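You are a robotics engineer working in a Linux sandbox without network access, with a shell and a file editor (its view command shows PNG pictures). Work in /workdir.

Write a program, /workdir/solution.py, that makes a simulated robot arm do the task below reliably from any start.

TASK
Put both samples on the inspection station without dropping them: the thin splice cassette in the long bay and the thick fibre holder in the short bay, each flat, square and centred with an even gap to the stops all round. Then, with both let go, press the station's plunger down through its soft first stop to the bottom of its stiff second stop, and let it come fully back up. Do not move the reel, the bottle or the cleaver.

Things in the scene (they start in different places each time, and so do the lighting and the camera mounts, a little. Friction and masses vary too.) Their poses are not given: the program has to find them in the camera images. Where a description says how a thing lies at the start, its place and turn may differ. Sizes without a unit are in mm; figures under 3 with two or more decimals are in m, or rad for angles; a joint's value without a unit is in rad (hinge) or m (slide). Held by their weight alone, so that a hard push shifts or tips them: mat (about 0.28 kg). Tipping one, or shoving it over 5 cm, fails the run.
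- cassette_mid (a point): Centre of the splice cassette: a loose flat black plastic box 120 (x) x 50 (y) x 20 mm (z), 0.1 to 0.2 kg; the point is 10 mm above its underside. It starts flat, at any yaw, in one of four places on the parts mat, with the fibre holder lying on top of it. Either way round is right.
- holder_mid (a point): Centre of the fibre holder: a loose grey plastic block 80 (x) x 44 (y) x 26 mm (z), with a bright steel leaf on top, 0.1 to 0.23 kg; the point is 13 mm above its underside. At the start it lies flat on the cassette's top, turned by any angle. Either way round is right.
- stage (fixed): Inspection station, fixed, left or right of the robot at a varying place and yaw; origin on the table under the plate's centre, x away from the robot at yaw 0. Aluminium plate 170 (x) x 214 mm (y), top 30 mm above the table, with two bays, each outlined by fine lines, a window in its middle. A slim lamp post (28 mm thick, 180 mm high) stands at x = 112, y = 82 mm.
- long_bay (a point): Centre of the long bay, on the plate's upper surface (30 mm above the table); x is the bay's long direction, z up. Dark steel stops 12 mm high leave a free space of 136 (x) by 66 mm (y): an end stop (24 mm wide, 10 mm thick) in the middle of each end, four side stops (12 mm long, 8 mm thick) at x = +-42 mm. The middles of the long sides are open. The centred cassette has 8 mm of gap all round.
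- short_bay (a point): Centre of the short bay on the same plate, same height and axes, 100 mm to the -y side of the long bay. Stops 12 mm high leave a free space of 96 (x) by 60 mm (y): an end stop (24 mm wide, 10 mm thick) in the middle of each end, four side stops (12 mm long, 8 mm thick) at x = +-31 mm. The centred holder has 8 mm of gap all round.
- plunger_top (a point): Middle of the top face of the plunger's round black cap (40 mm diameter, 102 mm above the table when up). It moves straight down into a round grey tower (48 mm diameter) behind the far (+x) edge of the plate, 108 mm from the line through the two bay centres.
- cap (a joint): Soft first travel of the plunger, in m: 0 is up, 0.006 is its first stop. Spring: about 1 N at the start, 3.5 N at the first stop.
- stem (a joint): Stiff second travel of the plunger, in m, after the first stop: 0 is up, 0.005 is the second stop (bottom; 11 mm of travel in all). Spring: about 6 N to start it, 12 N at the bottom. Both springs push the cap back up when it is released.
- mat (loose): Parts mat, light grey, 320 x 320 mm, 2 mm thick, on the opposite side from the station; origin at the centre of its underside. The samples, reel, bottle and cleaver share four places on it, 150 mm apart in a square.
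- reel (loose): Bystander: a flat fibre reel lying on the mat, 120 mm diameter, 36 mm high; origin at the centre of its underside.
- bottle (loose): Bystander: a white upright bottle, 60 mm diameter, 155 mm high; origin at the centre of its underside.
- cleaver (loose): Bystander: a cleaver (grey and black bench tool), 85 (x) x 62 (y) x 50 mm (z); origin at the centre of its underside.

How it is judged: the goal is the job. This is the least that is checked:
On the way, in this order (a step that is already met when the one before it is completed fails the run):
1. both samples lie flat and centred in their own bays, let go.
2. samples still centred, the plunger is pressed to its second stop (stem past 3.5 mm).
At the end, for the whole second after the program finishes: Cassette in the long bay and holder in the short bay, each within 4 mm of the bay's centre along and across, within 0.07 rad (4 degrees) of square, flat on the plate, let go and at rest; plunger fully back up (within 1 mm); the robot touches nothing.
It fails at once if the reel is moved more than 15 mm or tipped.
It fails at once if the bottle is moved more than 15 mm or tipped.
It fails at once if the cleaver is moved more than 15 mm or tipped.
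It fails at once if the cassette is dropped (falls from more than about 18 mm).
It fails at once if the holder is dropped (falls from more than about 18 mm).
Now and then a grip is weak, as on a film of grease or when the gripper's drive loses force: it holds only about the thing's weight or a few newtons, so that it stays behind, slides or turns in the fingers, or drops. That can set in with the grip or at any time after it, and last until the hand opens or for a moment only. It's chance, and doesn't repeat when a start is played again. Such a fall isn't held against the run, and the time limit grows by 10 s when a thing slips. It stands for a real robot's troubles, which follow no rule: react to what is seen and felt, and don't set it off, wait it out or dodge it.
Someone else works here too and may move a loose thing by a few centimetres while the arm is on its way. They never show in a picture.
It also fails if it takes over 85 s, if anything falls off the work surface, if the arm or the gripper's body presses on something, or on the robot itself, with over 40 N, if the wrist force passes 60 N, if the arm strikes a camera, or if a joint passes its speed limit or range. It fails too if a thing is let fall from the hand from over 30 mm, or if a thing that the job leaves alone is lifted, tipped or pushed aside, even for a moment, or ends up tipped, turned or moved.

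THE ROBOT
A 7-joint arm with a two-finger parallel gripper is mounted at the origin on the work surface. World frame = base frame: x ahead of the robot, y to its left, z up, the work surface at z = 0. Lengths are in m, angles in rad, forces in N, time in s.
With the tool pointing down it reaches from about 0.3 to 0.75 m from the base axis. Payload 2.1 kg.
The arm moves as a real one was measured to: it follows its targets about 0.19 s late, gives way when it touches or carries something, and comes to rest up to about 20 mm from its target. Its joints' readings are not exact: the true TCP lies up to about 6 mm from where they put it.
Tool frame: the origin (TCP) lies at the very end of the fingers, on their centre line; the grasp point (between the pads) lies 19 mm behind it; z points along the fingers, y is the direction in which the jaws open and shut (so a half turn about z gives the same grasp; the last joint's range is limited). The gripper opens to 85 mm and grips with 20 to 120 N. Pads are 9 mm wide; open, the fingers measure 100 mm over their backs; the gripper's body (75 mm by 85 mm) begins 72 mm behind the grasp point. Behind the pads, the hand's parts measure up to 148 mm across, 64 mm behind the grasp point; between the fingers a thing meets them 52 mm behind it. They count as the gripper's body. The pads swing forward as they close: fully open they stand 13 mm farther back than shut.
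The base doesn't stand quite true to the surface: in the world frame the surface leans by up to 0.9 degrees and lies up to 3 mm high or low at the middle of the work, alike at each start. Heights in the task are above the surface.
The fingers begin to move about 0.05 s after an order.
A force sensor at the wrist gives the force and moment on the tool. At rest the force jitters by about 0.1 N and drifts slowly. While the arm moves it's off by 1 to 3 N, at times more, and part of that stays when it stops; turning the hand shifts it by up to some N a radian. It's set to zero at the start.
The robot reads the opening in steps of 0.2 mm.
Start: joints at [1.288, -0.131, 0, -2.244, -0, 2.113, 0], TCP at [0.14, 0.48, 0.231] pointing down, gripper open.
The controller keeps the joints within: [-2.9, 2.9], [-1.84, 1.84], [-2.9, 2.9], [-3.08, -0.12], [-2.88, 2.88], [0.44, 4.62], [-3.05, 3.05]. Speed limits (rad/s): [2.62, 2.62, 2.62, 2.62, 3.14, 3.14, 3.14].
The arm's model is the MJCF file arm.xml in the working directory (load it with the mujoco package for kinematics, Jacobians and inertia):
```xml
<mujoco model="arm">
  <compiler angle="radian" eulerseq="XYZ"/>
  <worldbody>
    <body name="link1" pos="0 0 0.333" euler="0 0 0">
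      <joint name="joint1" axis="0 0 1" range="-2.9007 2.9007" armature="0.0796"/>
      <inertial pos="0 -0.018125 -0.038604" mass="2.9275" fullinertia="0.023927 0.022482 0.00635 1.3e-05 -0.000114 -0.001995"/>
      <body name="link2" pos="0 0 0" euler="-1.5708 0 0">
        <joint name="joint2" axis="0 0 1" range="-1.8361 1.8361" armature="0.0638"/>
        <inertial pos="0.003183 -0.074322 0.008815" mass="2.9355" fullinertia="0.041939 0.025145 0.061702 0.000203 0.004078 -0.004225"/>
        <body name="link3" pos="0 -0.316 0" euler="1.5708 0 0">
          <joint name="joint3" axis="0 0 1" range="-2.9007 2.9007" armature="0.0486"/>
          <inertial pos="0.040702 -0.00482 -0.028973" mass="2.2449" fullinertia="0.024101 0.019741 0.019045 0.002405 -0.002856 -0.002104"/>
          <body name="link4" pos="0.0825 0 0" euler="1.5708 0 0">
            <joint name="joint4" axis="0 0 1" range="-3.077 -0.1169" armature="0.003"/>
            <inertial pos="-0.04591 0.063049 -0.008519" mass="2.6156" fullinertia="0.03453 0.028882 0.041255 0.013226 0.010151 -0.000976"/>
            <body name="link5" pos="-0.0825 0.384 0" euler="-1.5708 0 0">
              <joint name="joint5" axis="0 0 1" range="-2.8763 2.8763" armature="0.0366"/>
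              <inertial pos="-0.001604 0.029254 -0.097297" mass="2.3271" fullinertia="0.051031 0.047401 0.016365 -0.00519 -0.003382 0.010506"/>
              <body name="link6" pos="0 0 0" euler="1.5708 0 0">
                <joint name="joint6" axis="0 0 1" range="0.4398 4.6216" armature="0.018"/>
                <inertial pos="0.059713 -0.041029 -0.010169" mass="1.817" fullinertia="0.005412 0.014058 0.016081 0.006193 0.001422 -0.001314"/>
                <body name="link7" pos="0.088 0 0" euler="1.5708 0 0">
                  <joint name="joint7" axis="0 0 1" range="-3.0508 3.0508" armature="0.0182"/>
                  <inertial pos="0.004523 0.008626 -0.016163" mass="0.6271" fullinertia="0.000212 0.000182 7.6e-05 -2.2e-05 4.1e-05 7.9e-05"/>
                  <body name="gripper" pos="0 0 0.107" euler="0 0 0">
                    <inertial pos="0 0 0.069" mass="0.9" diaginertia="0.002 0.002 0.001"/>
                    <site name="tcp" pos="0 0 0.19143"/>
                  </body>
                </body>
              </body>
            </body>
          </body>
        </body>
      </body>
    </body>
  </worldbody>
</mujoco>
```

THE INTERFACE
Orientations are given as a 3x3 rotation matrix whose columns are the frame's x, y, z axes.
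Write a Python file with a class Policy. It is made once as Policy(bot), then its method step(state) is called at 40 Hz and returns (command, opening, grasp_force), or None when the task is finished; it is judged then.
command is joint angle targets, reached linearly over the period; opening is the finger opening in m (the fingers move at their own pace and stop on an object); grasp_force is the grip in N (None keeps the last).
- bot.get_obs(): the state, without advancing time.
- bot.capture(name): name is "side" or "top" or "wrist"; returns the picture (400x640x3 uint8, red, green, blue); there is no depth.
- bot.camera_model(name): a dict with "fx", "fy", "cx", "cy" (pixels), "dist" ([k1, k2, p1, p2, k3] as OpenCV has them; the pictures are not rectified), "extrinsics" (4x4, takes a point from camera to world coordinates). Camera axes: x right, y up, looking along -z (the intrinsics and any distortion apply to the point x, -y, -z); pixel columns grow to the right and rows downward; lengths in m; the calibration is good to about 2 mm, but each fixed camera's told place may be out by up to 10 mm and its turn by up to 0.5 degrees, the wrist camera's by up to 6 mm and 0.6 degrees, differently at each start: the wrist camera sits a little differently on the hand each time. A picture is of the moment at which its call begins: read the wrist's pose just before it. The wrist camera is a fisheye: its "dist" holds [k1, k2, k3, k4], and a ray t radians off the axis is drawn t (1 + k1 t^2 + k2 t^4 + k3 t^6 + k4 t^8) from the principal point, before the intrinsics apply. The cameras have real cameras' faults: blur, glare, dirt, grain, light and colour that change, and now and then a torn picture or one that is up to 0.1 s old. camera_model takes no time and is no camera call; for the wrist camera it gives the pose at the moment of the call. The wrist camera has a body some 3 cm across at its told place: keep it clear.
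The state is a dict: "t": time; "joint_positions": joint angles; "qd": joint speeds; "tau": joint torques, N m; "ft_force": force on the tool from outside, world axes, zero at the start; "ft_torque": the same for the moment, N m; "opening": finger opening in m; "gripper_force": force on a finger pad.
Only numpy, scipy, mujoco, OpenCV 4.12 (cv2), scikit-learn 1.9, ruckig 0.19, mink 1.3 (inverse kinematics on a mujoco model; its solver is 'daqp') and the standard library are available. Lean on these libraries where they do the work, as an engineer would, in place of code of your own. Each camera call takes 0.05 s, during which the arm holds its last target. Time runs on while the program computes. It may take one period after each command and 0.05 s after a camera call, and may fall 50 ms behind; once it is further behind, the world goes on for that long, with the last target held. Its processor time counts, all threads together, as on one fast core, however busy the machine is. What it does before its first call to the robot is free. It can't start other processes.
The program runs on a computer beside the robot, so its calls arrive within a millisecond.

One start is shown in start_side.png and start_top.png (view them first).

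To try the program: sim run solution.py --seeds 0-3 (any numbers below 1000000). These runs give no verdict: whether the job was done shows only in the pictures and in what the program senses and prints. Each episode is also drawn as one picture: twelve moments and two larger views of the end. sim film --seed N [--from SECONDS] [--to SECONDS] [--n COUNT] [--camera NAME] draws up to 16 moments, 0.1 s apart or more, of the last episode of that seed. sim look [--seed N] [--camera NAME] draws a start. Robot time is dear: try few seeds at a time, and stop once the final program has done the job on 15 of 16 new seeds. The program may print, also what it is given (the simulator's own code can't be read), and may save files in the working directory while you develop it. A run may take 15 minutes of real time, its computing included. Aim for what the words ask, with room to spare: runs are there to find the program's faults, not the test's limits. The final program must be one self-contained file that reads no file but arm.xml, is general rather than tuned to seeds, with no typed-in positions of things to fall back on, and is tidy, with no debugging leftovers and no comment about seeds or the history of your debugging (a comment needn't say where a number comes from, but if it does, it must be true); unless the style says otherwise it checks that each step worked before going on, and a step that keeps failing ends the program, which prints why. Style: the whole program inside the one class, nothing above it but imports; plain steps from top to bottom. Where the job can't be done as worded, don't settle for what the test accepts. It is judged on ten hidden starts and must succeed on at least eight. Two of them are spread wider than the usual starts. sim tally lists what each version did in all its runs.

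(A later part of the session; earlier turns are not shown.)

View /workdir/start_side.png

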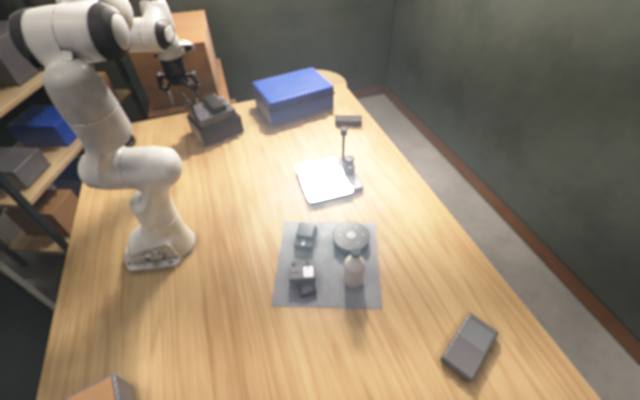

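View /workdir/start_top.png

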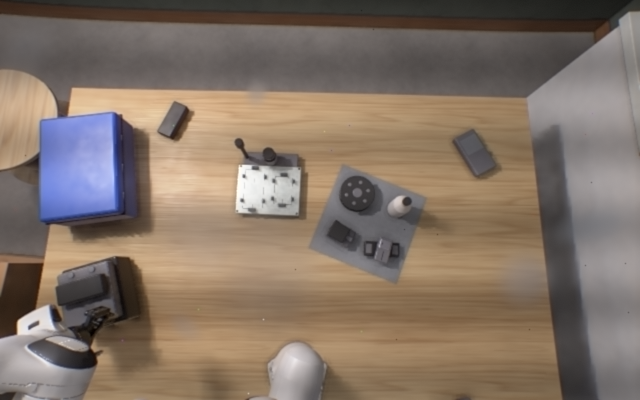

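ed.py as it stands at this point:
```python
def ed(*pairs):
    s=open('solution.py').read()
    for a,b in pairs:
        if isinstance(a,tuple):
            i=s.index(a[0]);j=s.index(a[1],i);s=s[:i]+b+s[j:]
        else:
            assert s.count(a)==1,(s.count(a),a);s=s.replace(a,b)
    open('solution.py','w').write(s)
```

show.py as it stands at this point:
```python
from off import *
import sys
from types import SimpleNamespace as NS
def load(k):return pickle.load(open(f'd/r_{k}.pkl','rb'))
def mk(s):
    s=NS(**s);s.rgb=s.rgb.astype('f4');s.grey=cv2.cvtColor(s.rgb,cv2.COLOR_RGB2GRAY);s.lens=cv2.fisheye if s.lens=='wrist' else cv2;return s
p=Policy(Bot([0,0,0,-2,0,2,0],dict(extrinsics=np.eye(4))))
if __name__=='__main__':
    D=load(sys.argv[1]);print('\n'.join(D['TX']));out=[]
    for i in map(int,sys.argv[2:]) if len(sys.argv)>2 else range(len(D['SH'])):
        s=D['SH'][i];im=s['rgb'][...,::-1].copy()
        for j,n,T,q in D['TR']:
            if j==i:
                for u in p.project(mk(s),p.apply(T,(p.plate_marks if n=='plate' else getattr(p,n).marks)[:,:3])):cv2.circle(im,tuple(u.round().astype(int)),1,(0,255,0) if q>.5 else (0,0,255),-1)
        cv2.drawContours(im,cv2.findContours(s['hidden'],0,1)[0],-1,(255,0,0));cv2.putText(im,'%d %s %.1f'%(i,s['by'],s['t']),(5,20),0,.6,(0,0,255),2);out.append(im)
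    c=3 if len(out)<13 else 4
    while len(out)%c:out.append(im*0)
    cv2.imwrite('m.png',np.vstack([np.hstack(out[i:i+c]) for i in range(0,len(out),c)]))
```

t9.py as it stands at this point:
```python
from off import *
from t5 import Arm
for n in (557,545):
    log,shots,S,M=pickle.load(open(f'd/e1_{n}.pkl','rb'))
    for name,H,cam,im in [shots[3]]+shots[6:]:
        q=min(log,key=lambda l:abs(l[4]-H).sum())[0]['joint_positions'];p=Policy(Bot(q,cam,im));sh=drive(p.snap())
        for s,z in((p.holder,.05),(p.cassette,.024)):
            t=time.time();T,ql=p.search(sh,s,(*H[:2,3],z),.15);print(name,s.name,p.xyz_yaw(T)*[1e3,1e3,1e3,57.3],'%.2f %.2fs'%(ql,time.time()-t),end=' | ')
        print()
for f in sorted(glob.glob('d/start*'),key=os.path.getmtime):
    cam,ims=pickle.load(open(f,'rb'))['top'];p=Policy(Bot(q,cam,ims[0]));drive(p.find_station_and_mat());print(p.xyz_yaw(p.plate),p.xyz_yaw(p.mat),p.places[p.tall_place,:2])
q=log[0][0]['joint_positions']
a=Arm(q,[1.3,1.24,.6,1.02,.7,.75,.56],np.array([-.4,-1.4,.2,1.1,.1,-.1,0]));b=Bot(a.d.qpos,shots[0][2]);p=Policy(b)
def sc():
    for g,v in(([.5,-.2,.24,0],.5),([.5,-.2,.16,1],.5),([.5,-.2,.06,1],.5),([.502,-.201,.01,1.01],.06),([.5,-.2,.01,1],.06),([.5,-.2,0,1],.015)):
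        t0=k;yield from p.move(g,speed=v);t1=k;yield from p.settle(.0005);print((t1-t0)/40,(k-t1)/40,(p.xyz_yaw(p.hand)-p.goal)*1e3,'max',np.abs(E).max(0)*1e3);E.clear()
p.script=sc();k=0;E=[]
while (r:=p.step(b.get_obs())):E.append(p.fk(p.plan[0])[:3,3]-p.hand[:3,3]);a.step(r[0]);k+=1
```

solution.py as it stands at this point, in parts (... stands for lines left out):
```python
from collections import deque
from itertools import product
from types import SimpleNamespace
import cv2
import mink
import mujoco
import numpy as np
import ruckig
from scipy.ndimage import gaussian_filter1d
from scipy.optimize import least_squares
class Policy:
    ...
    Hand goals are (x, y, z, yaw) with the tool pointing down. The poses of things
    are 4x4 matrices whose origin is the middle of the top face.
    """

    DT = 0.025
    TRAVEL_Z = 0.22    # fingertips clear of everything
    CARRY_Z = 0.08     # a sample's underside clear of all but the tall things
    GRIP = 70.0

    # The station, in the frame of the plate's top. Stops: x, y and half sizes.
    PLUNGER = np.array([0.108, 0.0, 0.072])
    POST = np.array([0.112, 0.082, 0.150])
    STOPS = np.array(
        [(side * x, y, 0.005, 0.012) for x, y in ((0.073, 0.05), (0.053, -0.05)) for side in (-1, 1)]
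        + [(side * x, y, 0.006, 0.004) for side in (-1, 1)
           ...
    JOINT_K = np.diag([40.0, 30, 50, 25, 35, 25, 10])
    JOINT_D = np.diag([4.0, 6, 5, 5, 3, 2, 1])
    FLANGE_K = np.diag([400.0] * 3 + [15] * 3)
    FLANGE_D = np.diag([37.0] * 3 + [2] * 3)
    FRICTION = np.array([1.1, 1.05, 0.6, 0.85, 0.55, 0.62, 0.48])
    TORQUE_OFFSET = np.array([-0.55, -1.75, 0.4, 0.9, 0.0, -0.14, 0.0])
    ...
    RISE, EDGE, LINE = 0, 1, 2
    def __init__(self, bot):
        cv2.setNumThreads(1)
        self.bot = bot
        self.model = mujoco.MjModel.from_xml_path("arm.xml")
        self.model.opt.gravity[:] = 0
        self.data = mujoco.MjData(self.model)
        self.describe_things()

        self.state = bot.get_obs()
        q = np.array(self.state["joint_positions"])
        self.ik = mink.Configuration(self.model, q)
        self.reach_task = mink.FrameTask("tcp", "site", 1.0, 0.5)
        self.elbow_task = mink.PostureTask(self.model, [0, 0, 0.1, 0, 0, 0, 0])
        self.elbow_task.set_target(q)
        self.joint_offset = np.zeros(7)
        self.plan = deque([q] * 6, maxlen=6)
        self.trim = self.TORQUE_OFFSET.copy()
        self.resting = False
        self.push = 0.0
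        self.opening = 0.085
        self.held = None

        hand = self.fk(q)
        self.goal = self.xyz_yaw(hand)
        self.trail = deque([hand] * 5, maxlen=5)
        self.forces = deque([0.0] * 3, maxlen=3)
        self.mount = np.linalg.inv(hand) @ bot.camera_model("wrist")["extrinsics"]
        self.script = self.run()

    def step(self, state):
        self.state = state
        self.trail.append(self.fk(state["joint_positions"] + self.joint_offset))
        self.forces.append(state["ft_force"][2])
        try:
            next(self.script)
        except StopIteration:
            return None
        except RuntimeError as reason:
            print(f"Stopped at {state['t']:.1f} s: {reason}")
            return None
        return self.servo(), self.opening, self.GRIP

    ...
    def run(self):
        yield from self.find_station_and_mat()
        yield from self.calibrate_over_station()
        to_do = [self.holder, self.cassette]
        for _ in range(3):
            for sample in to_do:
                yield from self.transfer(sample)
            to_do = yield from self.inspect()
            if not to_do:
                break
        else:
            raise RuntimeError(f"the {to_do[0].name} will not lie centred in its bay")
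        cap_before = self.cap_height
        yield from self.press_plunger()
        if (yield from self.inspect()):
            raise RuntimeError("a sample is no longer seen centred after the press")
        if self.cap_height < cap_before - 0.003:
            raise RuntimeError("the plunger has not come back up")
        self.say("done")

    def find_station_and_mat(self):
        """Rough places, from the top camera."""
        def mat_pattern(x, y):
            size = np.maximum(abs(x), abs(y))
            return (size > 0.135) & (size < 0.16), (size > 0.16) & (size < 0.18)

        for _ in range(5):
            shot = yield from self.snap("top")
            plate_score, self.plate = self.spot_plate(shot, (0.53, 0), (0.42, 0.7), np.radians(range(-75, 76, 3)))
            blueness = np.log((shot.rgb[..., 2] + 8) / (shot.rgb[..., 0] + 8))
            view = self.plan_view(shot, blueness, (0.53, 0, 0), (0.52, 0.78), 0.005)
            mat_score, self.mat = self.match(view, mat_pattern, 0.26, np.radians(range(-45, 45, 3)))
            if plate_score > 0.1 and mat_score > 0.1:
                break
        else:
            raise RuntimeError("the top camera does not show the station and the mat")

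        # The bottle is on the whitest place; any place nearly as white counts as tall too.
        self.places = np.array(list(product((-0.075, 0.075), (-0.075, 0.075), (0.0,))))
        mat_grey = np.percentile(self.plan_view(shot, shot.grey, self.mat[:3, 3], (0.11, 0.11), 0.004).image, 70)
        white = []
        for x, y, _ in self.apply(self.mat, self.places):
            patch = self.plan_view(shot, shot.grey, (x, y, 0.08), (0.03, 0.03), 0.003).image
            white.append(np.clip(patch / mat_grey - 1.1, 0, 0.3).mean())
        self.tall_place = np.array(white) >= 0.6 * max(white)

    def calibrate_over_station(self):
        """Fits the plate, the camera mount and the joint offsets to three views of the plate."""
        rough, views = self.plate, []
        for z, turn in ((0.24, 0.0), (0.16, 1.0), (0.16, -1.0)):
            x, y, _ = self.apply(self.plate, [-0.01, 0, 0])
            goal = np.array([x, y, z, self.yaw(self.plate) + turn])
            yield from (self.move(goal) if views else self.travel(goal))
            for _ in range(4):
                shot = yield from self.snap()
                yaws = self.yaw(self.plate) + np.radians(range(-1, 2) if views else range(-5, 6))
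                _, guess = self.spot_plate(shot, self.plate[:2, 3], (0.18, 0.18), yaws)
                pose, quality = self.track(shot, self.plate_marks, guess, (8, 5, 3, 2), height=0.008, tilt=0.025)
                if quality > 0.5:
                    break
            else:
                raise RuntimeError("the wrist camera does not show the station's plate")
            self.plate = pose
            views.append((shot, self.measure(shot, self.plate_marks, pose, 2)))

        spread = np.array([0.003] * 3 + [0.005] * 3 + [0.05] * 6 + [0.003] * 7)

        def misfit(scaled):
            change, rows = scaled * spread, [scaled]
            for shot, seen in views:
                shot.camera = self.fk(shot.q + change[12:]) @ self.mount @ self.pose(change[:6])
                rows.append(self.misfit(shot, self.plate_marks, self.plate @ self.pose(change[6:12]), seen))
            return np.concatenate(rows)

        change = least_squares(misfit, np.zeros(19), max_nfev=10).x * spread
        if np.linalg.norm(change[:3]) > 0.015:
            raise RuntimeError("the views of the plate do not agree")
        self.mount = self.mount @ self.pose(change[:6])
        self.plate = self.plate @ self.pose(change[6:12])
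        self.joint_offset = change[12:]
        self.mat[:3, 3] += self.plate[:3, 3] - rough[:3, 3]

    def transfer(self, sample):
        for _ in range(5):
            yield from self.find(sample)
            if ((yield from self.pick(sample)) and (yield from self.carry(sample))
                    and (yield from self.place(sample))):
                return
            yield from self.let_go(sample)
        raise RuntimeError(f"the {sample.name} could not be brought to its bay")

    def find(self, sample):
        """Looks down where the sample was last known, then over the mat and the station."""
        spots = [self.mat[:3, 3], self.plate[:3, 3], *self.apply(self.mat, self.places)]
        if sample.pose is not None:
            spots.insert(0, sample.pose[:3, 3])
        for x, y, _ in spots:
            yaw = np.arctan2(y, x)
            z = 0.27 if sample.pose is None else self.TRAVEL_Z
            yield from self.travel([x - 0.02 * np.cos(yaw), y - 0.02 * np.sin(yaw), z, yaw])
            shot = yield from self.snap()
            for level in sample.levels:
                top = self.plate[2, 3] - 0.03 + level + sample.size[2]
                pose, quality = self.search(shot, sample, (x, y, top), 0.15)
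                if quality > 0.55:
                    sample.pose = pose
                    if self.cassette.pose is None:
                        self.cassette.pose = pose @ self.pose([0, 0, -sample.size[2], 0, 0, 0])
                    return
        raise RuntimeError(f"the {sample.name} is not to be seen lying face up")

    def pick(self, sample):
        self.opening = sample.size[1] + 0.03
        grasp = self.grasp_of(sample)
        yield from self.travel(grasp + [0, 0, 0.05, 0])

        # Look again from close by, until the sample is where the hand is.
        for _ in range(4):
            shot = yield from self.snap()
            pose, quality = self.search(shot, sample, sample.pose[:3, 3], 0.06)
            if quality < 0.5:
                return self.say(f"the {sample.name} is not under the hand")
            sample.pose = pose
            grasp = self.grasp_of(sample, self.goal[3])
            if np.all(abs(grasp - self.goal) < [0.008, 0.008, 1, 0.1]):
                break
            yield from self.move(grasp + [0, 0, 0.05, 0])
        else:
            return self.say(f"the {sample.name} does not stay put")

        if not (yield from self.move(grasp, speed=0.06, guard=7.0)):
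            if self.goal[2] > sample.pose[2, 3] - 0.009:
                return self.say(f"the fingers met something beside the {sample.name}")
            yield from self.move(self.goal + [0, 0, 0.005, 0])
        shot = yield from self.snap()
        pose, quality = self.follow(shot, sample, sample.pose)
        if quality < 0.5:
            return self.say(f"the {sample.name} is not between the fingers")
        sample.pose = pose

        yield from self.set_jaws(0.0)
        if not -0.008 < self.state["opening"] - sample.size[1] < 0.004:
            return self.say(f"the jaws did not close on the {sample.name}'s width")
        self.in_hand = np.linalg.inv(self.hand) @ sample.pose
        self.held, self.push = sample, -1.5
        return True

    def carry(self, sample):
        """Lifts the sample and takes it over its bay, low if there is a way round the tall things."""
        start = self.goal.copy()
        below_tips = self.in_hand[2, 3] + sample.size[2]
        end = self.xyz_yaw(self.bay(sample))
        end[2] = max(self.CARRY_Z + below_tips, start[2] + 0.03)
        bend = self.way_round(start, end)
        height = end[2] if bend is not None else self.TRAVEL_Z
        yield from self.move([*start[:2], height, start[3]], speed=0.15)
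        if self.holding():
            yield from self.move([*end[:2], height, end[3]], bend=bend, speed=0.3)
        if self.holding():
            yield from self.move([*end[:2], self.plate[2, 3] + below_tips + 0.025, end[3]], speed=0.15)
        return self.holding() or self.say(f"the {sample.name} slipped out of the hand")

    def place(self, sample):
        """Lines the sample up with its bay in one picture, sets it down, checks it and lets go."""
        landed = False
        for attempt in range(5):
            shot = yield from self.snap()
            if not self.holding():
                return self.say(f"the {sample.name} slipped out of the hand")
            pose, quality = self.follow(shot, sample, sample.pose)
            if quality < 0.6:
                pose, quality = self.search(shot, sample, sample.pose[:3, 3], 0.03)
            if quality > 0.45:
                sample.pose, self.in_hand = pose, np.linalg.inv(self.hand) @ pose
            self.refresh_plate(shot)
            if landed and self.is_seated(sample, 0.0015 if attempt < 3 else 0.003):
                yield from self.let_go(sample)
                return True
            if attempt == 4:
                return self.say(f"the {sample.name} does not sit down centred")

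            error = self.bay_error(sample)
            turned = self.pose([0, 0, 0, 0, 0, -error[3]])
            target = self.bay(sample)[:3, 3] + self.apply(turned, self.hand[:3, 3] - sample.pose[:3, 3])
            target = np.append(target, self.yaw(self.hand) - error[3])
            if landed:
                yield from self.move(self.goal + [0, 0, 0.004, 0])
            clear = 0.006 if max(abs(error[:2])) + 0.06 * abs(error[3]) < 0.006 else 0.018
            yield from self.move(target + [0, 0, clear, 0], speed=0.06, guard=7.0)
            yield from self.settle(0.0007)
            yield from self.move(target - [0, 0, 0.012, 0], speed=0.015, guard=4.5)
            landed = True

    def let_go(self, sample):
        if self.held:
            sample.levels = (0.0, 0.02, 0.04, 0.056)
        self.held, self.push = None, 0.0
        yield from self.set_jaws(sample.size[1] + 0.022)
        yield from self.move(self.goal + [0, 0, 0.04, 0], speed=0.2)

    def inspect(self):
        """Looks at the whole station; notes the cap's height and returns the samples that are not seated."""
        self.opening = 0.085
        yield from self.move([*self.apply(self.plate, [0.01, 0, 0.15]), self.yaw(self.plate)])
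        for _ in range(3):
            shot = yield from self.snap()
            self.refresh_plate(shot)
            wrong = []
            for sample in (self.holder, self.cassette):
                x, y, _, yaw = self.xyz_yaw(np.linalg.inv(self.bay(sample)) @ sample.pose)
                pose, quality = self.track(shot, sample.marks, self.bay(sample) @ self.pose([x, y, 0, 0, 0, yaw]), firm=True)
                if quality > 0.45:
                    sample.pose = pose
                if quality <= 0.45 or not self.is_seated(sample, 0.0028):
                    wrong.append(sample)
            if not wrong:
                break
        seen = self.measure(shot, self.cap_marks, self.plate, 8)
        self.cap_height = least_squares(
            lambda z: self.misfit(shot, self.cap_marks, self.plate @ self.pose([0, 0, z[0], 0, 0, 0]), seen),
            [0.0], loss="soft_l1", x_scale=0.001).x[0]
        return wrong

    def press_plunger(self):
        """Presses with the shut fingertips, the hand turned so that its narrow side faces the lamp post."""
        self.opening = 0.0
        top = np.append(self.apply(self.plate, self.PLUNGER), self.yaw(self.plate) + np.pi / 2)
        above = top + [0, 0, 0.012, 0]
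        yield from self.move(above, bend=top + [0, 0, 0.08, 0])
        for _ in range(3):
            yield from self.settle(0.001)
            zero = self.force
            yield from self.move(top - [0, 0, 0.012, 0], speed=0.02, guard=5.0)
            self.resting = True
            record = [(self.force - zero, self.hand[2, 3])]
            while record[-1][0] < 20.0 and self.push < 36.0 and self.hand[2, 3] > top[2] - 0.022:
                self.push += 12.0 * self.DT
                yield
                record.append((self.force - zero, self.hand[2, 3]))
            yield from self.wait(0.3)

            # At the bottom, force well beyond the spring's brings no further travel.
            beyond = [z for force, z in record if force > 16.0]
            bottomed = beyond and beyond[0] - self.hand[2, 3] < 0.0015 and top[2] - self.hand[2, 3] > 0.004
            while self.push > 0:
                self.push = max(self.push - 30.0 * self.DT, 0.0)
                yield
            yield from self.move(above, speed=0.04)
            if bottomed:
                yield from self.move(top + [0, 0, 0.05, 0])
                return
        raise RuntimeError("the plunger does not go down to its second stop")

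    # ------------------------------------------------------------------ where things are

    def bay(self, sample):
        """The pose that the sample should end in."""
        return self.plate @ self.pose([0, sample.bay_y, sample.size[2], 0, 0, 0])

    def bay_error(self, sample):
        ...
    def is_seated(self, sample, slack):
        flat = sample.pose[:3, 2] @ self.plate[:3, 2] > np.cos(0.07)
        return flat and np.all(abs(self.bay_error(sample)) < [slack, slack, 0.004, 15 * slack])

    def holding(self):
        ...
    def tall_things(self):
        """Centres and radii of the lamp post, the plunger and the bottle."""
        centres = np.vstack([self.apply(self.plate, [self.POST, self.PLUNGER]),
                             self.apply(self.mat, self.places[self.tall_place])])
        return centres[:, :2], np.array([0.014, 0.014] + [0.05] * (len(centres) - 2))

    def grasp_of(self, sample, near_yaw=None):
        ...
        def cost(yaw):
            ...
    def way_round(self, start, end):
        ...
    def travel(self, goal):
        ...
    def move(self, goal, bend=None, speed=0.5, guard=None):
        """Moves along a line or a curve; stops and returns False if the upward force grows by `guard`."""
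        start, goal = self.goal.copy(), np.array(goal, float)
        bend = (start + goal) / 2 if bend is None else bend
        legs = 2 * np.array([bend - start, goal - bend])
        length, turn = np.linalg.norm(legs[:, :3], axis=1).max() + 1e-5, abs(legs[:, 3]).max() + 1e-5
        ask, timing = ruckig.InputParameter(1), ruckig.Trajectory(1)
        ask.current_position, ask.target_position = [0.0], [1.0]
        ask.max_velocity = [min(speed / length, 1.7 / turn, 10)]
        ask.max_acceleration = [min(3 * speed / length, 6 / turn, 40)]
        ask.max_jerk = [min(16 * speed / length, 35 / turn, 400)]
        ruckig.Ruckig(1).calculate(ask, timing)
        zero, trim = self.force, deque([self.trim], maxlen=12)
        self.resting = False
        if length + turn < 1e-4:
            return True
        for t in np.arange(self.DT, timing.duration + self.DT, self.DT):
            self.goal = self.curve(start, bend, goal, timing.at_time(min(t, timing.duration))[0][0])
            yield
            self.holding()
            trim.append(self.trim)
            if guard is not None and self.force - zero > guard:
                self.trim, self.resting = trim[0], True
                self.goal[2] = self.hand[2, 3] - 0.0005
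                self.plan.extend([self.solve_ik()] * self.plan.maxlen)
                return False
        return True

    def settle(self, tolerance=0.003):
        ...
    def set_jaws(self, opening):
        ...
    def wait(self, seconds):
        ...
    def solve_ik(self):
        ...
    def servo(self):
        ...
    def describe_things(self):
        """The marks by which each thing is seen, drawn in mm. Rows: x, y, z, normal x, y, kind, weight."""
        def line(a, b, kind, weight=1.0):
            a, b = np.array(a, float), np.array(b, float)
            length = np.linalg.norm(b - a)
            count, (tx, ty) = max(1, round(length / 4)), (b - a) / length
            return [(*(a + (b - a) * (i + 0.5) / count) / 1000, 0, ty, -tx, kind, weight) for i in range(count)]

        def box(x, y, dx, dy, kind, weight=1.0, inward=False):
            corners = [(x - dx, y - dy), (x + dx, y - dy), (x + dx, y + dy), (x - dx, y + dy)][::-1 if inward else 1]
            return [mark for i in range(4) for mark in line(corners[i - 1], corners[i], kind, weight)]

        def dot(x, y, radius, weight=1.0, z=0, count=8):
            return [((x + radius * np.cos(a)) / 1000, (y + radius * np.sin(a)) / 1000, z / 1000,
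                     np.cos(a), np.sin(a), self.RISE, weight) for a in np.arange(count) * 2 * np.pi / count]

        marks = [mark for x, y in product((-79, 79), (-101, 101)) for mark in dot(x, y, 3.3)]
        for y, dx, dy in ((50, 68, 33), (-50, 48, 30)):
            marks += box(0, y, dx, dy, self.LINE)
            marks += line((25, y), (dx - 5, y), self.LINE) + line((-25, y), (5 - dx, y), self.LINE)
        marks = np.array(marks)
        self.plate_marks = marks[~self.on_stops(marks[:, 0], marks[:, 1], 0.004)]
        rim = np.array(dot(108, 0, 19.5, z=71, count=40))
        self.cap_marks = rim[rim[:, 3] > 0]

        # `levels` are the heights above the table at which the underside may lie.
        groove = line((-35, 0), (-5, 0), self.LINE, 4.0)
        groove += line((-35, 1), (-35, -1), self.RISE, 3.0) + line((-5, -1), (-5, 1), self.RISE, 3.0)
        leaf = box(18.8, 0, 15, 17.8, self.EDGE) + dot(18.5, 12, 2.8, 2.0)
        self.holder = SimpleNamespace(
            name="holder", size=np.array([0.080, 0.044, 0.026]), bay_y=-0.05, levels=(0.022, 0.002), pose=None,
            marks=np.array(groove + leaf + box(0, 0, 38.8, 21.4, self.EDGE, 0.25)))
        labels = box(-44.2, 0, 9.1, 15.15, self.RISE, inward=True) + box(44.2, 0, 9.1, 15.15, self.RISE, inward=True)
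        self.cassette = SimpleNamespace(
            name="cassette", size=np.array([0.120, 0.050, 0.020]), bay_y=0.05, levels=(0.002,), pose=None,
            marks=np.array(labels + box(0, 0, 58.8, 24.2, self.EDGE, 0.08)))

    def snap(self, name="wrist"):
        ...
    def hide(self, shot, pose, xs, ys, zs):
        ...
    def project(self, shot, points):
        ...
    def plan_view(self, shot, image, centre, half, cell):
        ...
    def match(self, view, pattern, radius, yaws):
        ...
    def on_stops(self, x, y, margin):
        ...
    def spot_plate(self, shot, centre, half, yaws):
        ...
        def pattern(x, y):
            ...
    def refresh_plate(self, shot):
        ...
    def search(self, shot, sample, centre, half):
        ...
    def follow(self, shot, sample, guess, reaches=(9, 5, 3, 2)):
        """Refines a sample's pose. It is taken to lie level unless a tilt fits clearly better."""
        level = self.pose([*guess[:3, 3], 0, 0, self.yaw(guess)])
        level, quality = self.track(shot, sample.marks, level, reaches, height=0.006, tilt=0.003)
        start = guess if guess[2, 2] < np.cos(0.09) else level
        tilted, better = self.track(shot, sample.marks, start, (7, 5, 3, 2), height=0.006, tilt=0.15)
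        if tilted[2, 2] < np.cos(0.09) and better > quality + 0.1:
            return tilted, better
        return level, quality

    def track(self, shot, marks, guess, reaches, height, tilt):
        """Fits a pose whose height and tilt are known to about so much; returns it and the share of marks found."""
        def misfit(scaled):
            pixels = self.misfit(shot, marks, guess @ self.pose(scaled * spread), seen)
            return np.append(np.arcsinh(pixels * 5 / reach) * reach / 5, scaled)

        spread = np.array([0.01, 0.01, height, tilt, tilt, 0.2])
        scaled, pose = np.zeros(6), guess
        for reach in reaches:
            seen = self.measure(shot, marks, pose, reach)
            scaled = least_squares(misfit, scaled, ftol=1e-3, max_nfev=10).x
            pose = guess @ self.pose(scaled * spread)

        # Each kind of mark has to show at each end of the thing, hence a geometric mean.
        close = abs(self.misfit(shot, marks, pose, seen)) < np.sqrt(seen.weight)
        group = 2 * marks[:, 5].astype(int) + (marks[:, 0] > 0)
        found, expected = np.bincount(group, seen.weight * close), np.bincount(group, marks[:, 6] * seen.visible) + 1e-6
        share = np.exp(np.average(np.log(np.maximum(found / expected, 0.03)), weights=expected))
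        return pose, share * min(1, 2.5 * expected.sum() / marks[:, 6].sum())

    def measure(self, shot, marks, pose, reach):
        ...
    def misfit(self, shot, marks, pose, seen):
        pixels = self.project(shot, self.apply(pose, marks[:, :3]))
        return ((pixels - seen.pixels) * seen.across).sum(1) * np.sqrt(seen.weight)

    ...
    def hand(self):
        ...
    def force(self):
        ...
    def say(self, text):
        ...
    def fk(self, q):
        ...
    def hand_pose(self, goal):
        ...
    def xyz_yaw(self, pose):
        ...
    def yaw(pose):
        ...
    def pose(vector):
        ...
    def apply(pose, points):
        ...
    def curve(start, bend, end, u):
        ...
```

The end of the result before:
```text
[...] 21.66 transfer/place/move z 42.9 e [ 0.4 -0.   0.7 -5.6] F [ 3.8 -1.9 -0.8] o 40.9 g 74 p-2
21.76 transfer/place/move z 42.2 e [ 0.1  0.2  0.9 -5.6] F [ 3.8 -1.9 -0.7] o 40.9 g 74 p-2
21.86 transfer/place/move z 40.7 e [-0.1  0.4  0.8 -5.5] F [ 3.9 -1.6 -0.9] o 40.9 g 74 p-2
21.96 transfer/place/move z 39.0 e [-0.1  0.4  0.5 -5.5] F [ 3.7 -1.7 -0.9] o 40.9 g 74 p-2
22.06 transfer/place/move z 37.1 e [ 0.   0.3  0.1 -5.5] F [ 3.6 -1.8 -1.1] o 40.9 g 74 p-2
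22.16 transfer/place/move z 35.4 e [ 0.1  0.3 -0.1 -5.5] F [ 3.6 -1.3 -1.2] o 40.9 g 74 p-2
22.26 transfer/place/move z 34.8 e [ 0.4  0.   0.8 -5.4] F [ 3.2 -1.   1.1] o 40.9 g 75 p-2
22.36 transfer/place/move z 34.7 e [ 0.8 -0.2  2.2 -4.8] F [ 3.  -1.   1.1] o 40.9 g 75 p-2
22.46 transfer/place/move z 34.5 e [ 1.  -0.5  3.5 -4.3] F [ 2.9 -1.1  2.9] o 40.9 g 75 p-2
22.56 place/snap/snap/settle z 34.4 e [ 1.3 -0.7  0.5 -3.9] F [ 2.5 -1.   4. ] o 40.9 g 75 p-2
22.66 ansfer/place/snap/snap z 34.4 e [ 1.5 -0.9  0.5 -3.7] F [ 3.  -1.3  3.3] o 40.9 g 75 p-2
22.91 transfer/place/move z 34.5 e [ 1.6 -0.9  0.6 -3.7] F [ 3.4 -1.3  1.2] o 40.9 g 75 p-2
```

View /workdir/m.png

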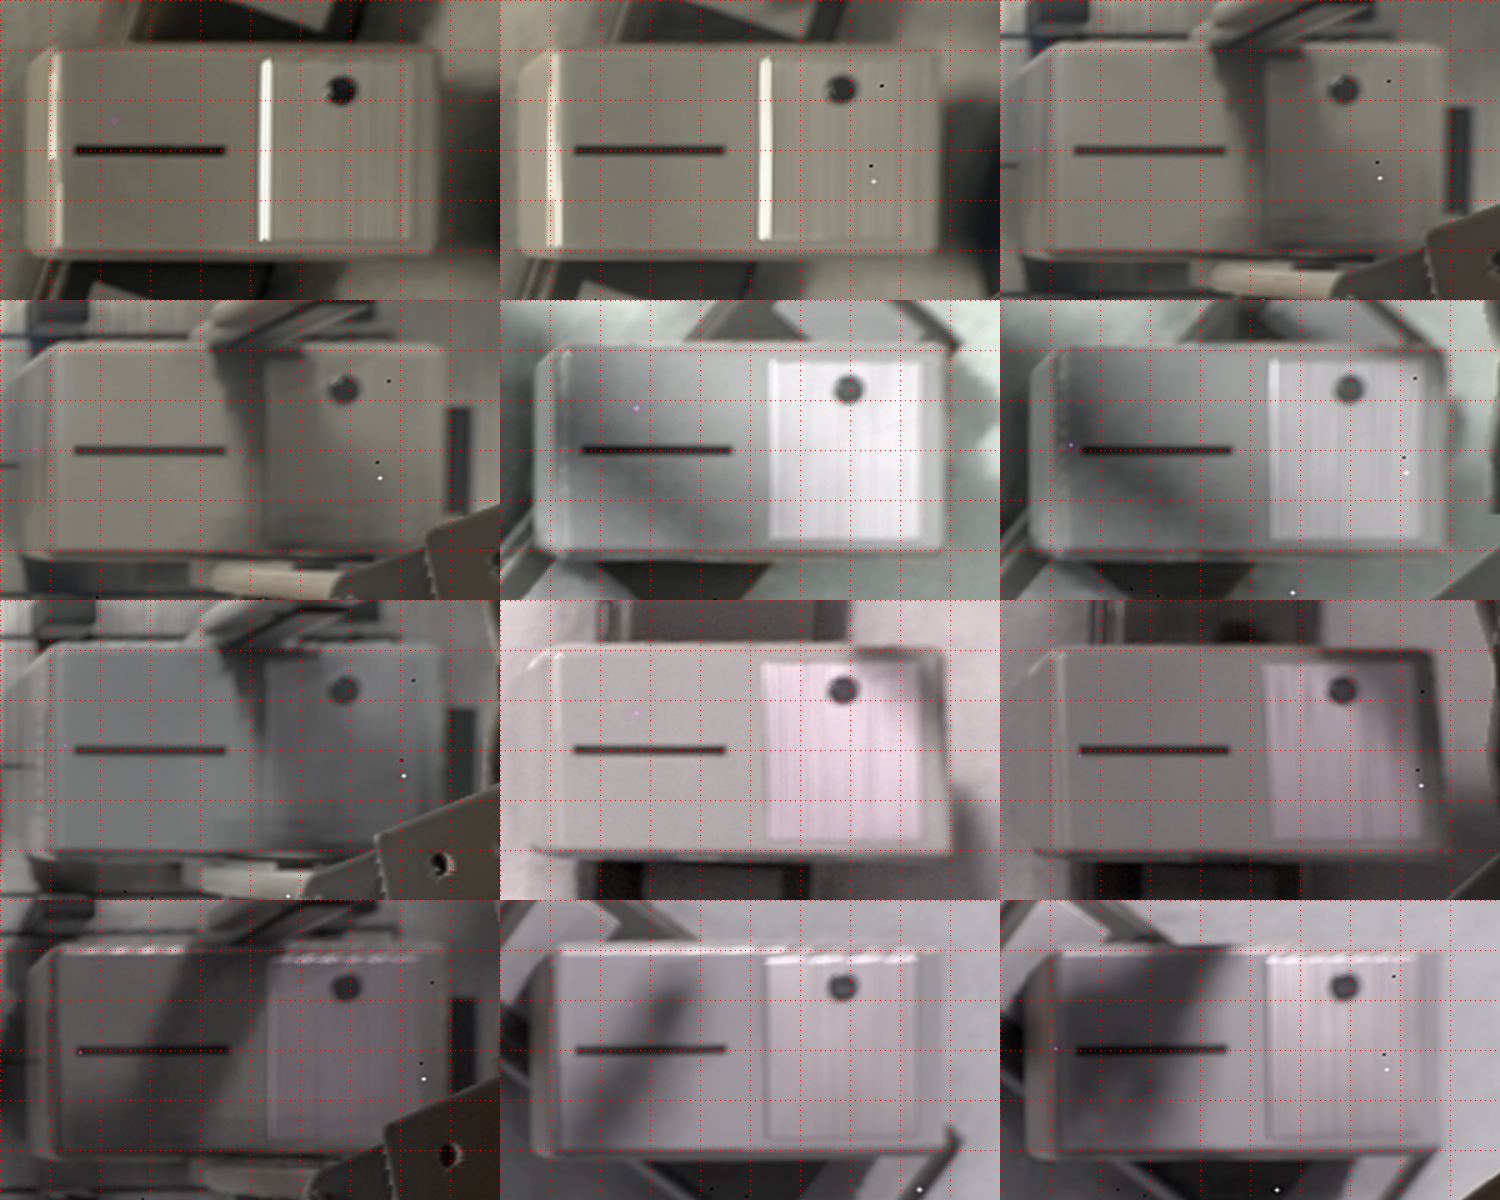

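```bash
cd /workdir; python - <<'E'
from ed import ed
ed(
('''            pixels = self.misfit(shot, marks, guess @ self.pose(scaled * spread), seen)
            return np.append(np.arcsinh(pixels * 5 / reach) * reach / 5, scaled)''','''            pixels = self.misfit(shot, marks, guess @ self.pose(scaled * spread), seen)
            return np.append(np.arcsinh(pixels * 4 / reach) * reach / 4 * seen.weight, scaled)'''),
("seen)) < np.sqrt(seen.weight)","seen)) < 1.3"),
(".sum(1) * np.sqrt(seen.weight)",".sum(1)"),
("rows.append(self.misfit(","rows.append(seen.weight * self.misfit("),
("self.LINE, 4.0)","self.LINE, 3.0)"),("self.RISE, 3.0) + line((-5, -1), (-5, 1), self.RISE, 3.0)","self.RISE, 4.0) + line((-5, -1), (-5, 1), self.RISE, 4.0)"),
("self.EDGE) + dot(18.5, 12, 2.8, 2.0)","self.EDGE, 0.5) + dot(18.6, 12, 2.7, 2.0)"),("self.EDGE, 0.08","self.EDGE, 0.15"),
("better > quality + 0.1","better > quality + 0.15"),
(("        # The bottle is on the whitest","    def calibrate_over"),'''        # How white each of the mat's four places is tells where the bottle stands.
        mat_grey = np.percentile(self.plan_view(shot, shot.grey, self.mat[:3, 3], (0.11, 0.11), 0.004).image, 70)
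        patches = [self.plan_view(shot, shot.grey, (x, y, 0.08), (0.03, 0.03), 0.003).image
                   for x, y, _ in self.apply(self.mat, self.PLACES)]
        self.whiteness = np.clip(np.array(patches) / mat_grey - 1.1, 0, 0.3).mean(axis=(1, 2))

'''),
(("    def transfer(","    def pick("),'''    def transfer(self, sample):
        for _ in range(5):
            yield from self.find(sample)
            if ((yield from self.pick(sample)) and (yield from self.carry(sample))
                    and (yield from self.place(sample))):
                yield from self.let_go(sample)
                return
            yield from self.let_go(sample)
        raise RuntimeError(f"the {sample.name} could not be brought to its bay")

    def find(self, sample):
        """Looks down where the sample was last known, then over the mat and the station."""
        mat, plate = self.mat[:3, 3], self.plate[:3, 3]
        if sample.pose is None:
            spots = [mat, *self.apply(self.mat, self.PLACES)]
        else:
            last = sample.pose[:3, 3]
            spots = [last, (last + plate) / 2, (last + mat) / 2, plate, mat]
        for x, y, _ in spots:
            yaw, reach = np.arctan2(y, x), np.clip(np.hypot(x, y) - 0.025, 0.33, 0.68)
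            z = 0.27 if sample.pose is None else self.TRAVEL_Z
            yield from self.travel([reach * np.cos(yaw), reach * np.sin(yaw), z, yaw])
            shot = yield from self.snap()
            fits = []
            for level in sample.levels:
                fits.append(self.search(shot, sample, (x, y, plate[2] - 0.03 + level + sample.size[2]), 0.16))
                if fits[-1][1] > 0.75:
                    break
            pose, quality = max(fits, key=lambda fit: fit[1])
            if quality > self.FOUND:
                sample.pose = pose
                if self.cassette.pose is None:
                    self.cassette.pose = pose @ self.pose([0, 0, -sample.size[2], 0, 0, 0])
                    own_place = np.linalg.norm(self.apply(self.mat, self.PLACES) - pose[:3, 3], axis=1).argmin()
                    self.whiteness[own_place] = -1
                return
        raise RuntimeError(f"the {sample.name} is not to be seen lying face up")

'''),
(("        shot = yield from self.snap()\n        pose, quality = self.follow(shot, sample, sample.pose)\n        if quality < 0.5","    # ------------------------------------------------------------------ where"),
'''        shot = yield from self.snap()
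        pose, quality = self.follow(shot, sample, sample.pose)
        if quality < self.SEEN:
            return self.say(f"the {sample.name} is not between the fingers")
        sample.pose = pose

        self.grip = self.FIRM_GRIP
        sample.levels = (0.001, 0.022, 0.036, 0.054)
        yield from self.set_jaws(0.0)
        if not -0.008 < self.state["opening"] - sample.size[1] < 0.004:
            return self.say(f"the jaws did not close on the {sample.name}'s width")
        if self.state["gripper_force"] < 0.3 * self.grip:
            return self.say(f"the grip on the {sample.name} is weak")
        self.in_hand = np.linalg.inv(self.hand) @ sample.pose
        self.held, self.push = sample, -1.5
        return True

    def carry(self, sample):
        """Lifts the sample and takes it over its bay, low if there is a way round the tall things."""
        start, end = self.goal.copy(), self.xyz_yaw(self.bay(sample))
        below_tips = self.in_hand[2, 3] + sample.size[2]
        end[2] = max(self.CARRY_Z + below_tips, start[2] + 0.03)
        bend = self.way_round(start, end)
        height = end[2] if bend is not None else self.TRAVEL_Z
        yield from self.move([*start[:2], height, start[3]], speed=0.2)
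        if self.holding():
            yield from self.move([*end[:2], height, end[3]], bend=bend, speed=0.3)
        if self.holding():
            yield from self.move([*end[:2], self.plate[2, 3] + below_tips + 0.032, end[3]], speed=0.2, guard=12.0)
        return self.holding() or self.say(f"the {sample.name} slipped out of the hand")

    def place(self, sample):
        """Lines the sample up with its bay as both show in one picture, sets it down and checks it."""
        yield from self.look_at_held(sample)
        aim = self.xyz_yaw(self.hand)
        for attempt, slack in enumerate((0.0015, 0.002, 0.0028)):
            if not self.holding():
                return self.say(f"the {sample.name} slipped out of the hand")
            error = self.bay_error(sample)
            turn = self.pose([0, 0, 0, 0, 0, -error[3]])
            aim = np.append(self.bay(sample)[:3, 3] + self.apply(turn, aim[:3] - sample.pose[:3, 3]), aim[3] - error[3])

            # A sample that has tipped in the fingers is held lightly, so that the plate can level it.
            tip = abs(sample.pose[2, 0])
            self.grip, touch = (self.LIGHT_GRIP, 9.0) if tip > 0.06 else (self.FIRM_GRIP, 2.2 + attempt)
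            within_stops = max(abs(error[:2])) + 0.06 * abs(error[3]) < 0.007
            above = aim + [0, 0, (0.005 if within_stops else 0.018) + tip * sample.size[0] / 2, 0]
            corner = np.array([*self.goal[:2], max(above[2], self.goal[2] + 0.004), self.goal[3]])
            yield from self.move(above, bend=corner if attempt else None, speed=0.06, guard=7.0)
            yield from self.settle(0.0007)
            yield from self.move(aim - [0, 0, 0.012, 0], speed=0.015, guard=touch)

            yield from self.look_at_held(sample)
            if self.is_seated(sample, slack):
                return True
            aim[2] = self.hand[2, 3]
        return self.say(f"the {sample.name} does not sit down centred")

    def look_at_held(self, sample):
        """Measures how the sample lies in the hand, which may have let it slide or tip, and the plate below."""
        shot = yield from self.snap()
        self.holding()
        fits = [self.follow(shot, sample, sample.pose)]
        for tip, slide in product((0, -0.2, 0.2, -0.4, 0.4, -0.65, 0.65), (0.004, 0.012)):
            if fits[-1][1] > self.FOUND:
                break
            fits.append(self.follow(shot, sample, self.hand @ self.pose([0, 0, slide, 0, tip, 0]) @ self.in_hand, (14, 8, 4, 2)))
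        pose, quality = fits[-1] if fits[-1][1] > self.FOUND else fits[0]
        if quality > self.SEEN:
            sample.pose, self.in_hand = pose, np.linalg.inv(self.hand) @ pose
        self.refresh_plate(shot)

    def let_go(self, sample):
        self.held, self.push = None, 0.0
        yield from self.set_jaws(max(self.opening, sample.size[1] + 0.022))
        yield from self.move(self.goal + [0, 0, 0.04, 0], speed=0.2)

    def inspect(self):
        """Looks at the whole station; notes the cap's height and returns the samples that are not seated."""
        self.opening = 0.085
        yield from self.move([*self.apply(self.plate, [0.01, 0, 0.15]), self.yaw(self.plate)])
        wrong = [self.holder, self.cassette]
        for _ in range(3):
            shot = yield from self.snap()
            self.refresh_plate(shot)
            wrong = [sample for sample in wrong if not self.seen_seated(shot, sample)]
            if not wrong:
                break
        seen = self.measure(shot, self.cap_marks, self.plate, 8)

        def misfit(rise):
            return seen.weight * self.misfit(shot, self.cap_marks, self.plate @ self.pose([0, 0, *rise, 0, 0, 0]), seen)

        self.cap_height = least_squares(misfit, [0.0], loss="soft_l1", x_scale=0.001).x[0]
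        return wrong

    def seen_seated(self, shot, sample):
        x, y, _, yaw = self.xyz_yaw(np.linalg.inv(self.bay(sample)) @ sample.pose)
        guess = self.bay(sample) @ self.pose([x, y, 0, 0, 0, yaw])
        pose, quality = self.track(shot, sample.marks, guess, (6, 4, 2), height=0.0002, tilt=0.001)
        if quality > self.SEEN:
            sample.pose = pose
        return quality > self.SEEN and self.is_seated(sample, 0.003)

    def press_plunger(self):
        """Presses with the shut fingertips, the hand turned so that its narrow side faces the lamp post."""
        self.opening, self.grip = 0.0, self.FIRM_GRIP
        top = np.append(self.apply(self.plate, self.PLUNGER), self.yaw(self.plate) + np.pi / 2)
        above = top + [0, 0, 0.014, 0]
        yield from self.move(above, bend=top + [0, 0, 0.08, 0])
        for _ in range(3):
            yield from self.settle(0.0015)
            zero = self.force
            yield from self.move(top - [0, 0, 0.016, 0], speed=0.025, guard=5.0)
            self.resting, beyond_spring = True, []
            while self.force - zero < 20.0 and self.push < 38.0 and self.hand[2, 3] > top[2] - 0.022:
                self.push += 18.0 * self.DT
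                yield
                if self.force - zero > 16.0:
                    beyond_spring.append(self.hand[2, 3])
            yield from self.wait(0.3)

            # At the bottom, force well beyond the spring's brings no further travel.
            z = self.hand[2, 3]
            bottomed = beyond_spring and beyond_spring[0] - z < 0.0015 and z < top[2] - 0.003
            while self.push > 0:
                self.push = max(self.push - 40.0 * self.DT, 0.0)
                yield
            yield from self.move(above, speed=0.05)
            if bottomed:
                yield from self.move(top + [0, 0, 0.05, 0])
                return
        raise RuntimeError("the plunger does not go down to its second stop")

'''),
("            if quality < 0.5:\n","            if quality < self.FOUND - 0.1:\n"),
("    GRIP = 70.0\n","    FIRM_GRIP, LIGHT_GRIP = 70.0, 20.0\n    FOUND, SEEN = 0.58, 0.4    # share of marks needed to find a thing, and to confirm it where expected\n\n    # The four places, in the mat's frame.\n    PLACES = np.array(list(product((-0.075, 0.075), (-0.075, 0.075), (0.0,))))\n"),
("self.opening, self.GRIP","self.opening, self.grip"),
("        self.opening = 0.085\n        self.held","        self.opening, self.grip = 0.085, self.FIRM_GRIP\n        self.held"),
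("self.hand[2, 3] - 0.0005","self.hand[2, 3]"),
("self.places[self.tall_place]","self.PLACES[self.whiteness >= 0.6 * self.whiteness.max()]"),
("self.places)","self.PLACES)"),
("[slack, slack, 0.004, 15 * slack]","[slack, slack, 0.005, 15 * slack]"),
)
E
python t12.py | cut -c1-60; cat > t13.py <<'E'
from show import *
import multiprocessing as mp
def f(k):
    D=load(k);o=[]
    for i,s in enumerate(D['SH']):
        if s['by'] not in('find','calibrate_over_station','inspect') or i>17:continue
        sh=mk(s);c=p.fk(sh.q)[:2,3]
        o.append('%s%d:'%(s['by'][:3],i)+'/'.join('%.2f'%p.search(sh,x,(*c,z),.16)[1] for x,z in((p.holder,.05),(p.cassette,.05 if s['by']!='find' else .023))))
    return k,o
with mp.Pool(4) as P:
    for k,o in P.map(f,map(int,sys.argv[1:])):print(k,*o)
E
OMP_NUM_THREADS=1 python t13.py 0 1 2 3 4; sed -i '/^for f in sorted/,$d' t9.py; python t9.py
```

```text
0 4 find dz 6.2>6.7 q 0.94 0.95 [-0.  0.] y0:0.0 x-35:0.3 x-
0 5 pick dz 7.0>5.5 q 0.88 0.80 [0. 0.] y0:0.0 x-35:0.4 x-5:
0 6 pick dz 6.5>5.3 q 0.82 0.73 [0. 0.] y0:0.0 x-35:0.6 x-5:
0 8 place dz -0.5>0.4 q 0.85 0.85 [-0.  0.] y0:0.0 x-35:0.0 
0 14 inspe dz -0.7>-0.3 q 0.92 0.93 [-0.  0.] y0:0.0 x-35:0.
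0 15 inspe dz -1.1>-0.3 q 0.92 0.93 [-0.  0.] y0:0.0 x-35:0.
0 16 inspe dz -1.3>-0.3 q 0.92 0.93 [-0.  0.] y0:0.0 x-35:0.
bottom vs expected 0.9659324943095682
1 4 find dz 0.6>-2.4 q 0.85 0.85 [-0. -0.] y0:0.0 x-35:0.0 x
1 5 pick dz 1.7>-0.0 q 0.84 0.85 [ 0. -0.] y0:0.0 x-35:0.0 x
1 6 pick dz 2.2>-0.1 q 0.74 0.74 [ 0. -0.] y0:0.0 x-35:0.0 x
1 8 place dz 2.6>1.3 q 0.77 0.78 [-0. -0.] y0:0.0 x-35:0.1 x
1 8 place dz 2.7>1.4 q 0.75 0.77 [-0. -0.] y0:0.0 x-35:0.1 x
1 14 inspe dz -0.1>0.4 q 0.84 0.84 [-0. -0.] y0:0.0 x-35:0.0
1 15 inspe dz -0.2>0.6 q 0.78 0.78 [0. 0.] y0:0.0 x-35:0.1 x
bottom vs expected 4.989091323092901
2 4 find dz -1.9>-0.6 q 0.91 0.92 [-0.  0.] y0:0.0 x-35:0.0 
2 5 pick dz -1.5>-1.2 q 0.74 0.78 [-0. -0.] y0:0.0 x-35:-0.1
2 6 pick dz -1.0>-0.3 q 0.72 0.72 [-0. -0.] y0:0.0 x-35:-0.1
2 8 place dz 0.7>0.8 q 0.70 0.75 [-0. -0.] y0:0.0 x-35:0.1 x
2 14 inspe dz -0.9>-0.1 q 0.87 0.87 [ 0. -0.] y0:0.0 x-35:0.
2 15 inspe dz -0.1>-0.5 q 0.89 0.87 [ 0. -0.] y0:0.0 x-35:0.
bottom vs expected 2.3101717949441243
3 4 find dz -5.4>0.4 q 0.90 0.90 [-0. -0.] y0:0.0 x-35:0.1 x
3 5 pick dz 0.7>-0.7 q 0.84 0.85 [ 0. -0.] y0:0.0 x-35:-0.1 
3 6 pick dz -2.9>-0.8 q 0.75 0.73 [-0.  0.] y0:0.0 x-35:-0.1
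3 8 place dz -2.5>2.0 q 0.59 0.60 [0. 0.] y0:0.0 x-35:0.3 x-
3 9 place dz -2.7>2.2 q 0.62 0.60 [0. 0.] y0:0.0 x-35:0.3 x-
3 10 place dz -3.0>2.0 q 0.62 0.59 [0. 0.] y0:0.0 x-35:0.3 x
3 16 inspe dz -3.5>-1.3 q 0.92 0.91 [0. 0.] y0:0.0 x-35:0.0 
4 4 find dz -7.4>-3.3 q 0.95 0.93 [0. 0.] y0:0.0 x-35:0.0 x-
4 5 pick dz -2.5>-0.2 q 0.77 0.78 [-0. -0.] y0:0.0 x-35:0.0 
4 6 pick dz 1.9>0.1 q 0.71 0.72 [-0. -0.] y0:0.0 x-35:-0.1 x
4 8 place dz -0.4>1.5 q 0.75 0.72 [-0. -0.] y0:0.0 x-35:0.1 
0 cal1:0.50/0.44 cal2:0.42/0.40 cal3:0.50/0.58 fin4:0.95/0.79 fin9:0.46/0.81 ins14:0.93/0.83 ins15:0.93/0.85 ins16:0.93/0.85 fin17:0.93/0.90
1 cal1:0.56/0.49 cal2:0.42/0.48 cal3:0.40/0.30 fin4:0.86/0.71 fin9:0.21/0.97 ins14:0.85/0.77 ins15:0.77/0.77
2 cal1:0.57/0.50 cal2:0.38/0.48 cal3:0.51/0.27 fin4:0.89/0.68 fin9:0.30/0.98 ins14:0.91/0.75 ins15:0.88/0.73
3 cal1:0.51/0.32 cal2:0.52/0.45 cal3:0.43/0.34 fin4:0.89/0.82 fin11:0.23/0.96 ins16:0.92/0.75 ins17:0.93/0.76
4 cal1:0.50/0.40 cal2:0.59/0.40 cal3:0.37/0.39 fin4:0.94/0.65 fin9:0.29/0.90
st_c holder [ 577.82   64.3    48.48 -113.3 ] 0.55 0.38s | st_c cassette [619.57 108.15  25.82  65.68] 0.36 0.42s | 
mat holder [ 488.92 -142.83   46.9    89.26] 0.80 0.36s | mat cassette [ 483.13 -162.48   22.64   61.83] 0.52 0.32s | 
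p0 holder [ 626.49 -292.48   53.38   17.91] 0.48 0.33s | p0 cassette [ 628.69 -315.38   24.     18.63] 0.34 0.35s | 
p1 holder [ 490.71 -140.95   46.93   89.14] 0.90 0.36s | p1 cassette [ 483.56 -160.1    26.11   62.07] 0.39 0.34s | 
p2 holder [ 488.46 -179.92   43.58  -90.88] 0.33 0.35s | p2 cassette [ 483.53 -163.95   25.51   58.51] 0.32 0.33s | 
p3 holder [ 741.33 -399.99   50.07 -175.28] 0.03 0.39s | p3 cassette [ 626.93 -309.27   30.07   17.12] 0.42 0.34s | 
st_c holder [573.21 -52.28  54.97  27.04] 0.51 0.37s | st_c cassette [523.77 -87.86  33.    23.32] 0.52 0.35s | 
mat holder [644.23 259.9   52.28  31.96] 0.93 0.33s | mat cassette [642.29 260.18  27.96 123.77] 0.67 0.37s | 
p0 holder [643.38 259.79  51.35  31.86] 0.94 0.36s | p0 cassette [644.26 262.27  26.9  127.58] 0.80 0.35s | 
p1 holder [ 616.9   241.49   50.1  -147.8 ] 0.11 0.44s | p1 cassette [593.39 338.28  24.58 124.92] 0.31 0.35s | 
p2 holder [569.95 346.1   51.03  43.92] 0.08 0.41s | p2 cassette [459.22 185.92  27.57  60.45] 0.38 0.36s | 
p3 holder [642.55 260.11  50.62  32.04] 0.64 0.39s | p3 cassette [644.11 262.62  24.82 127.94] 0.84 0.35s |
```

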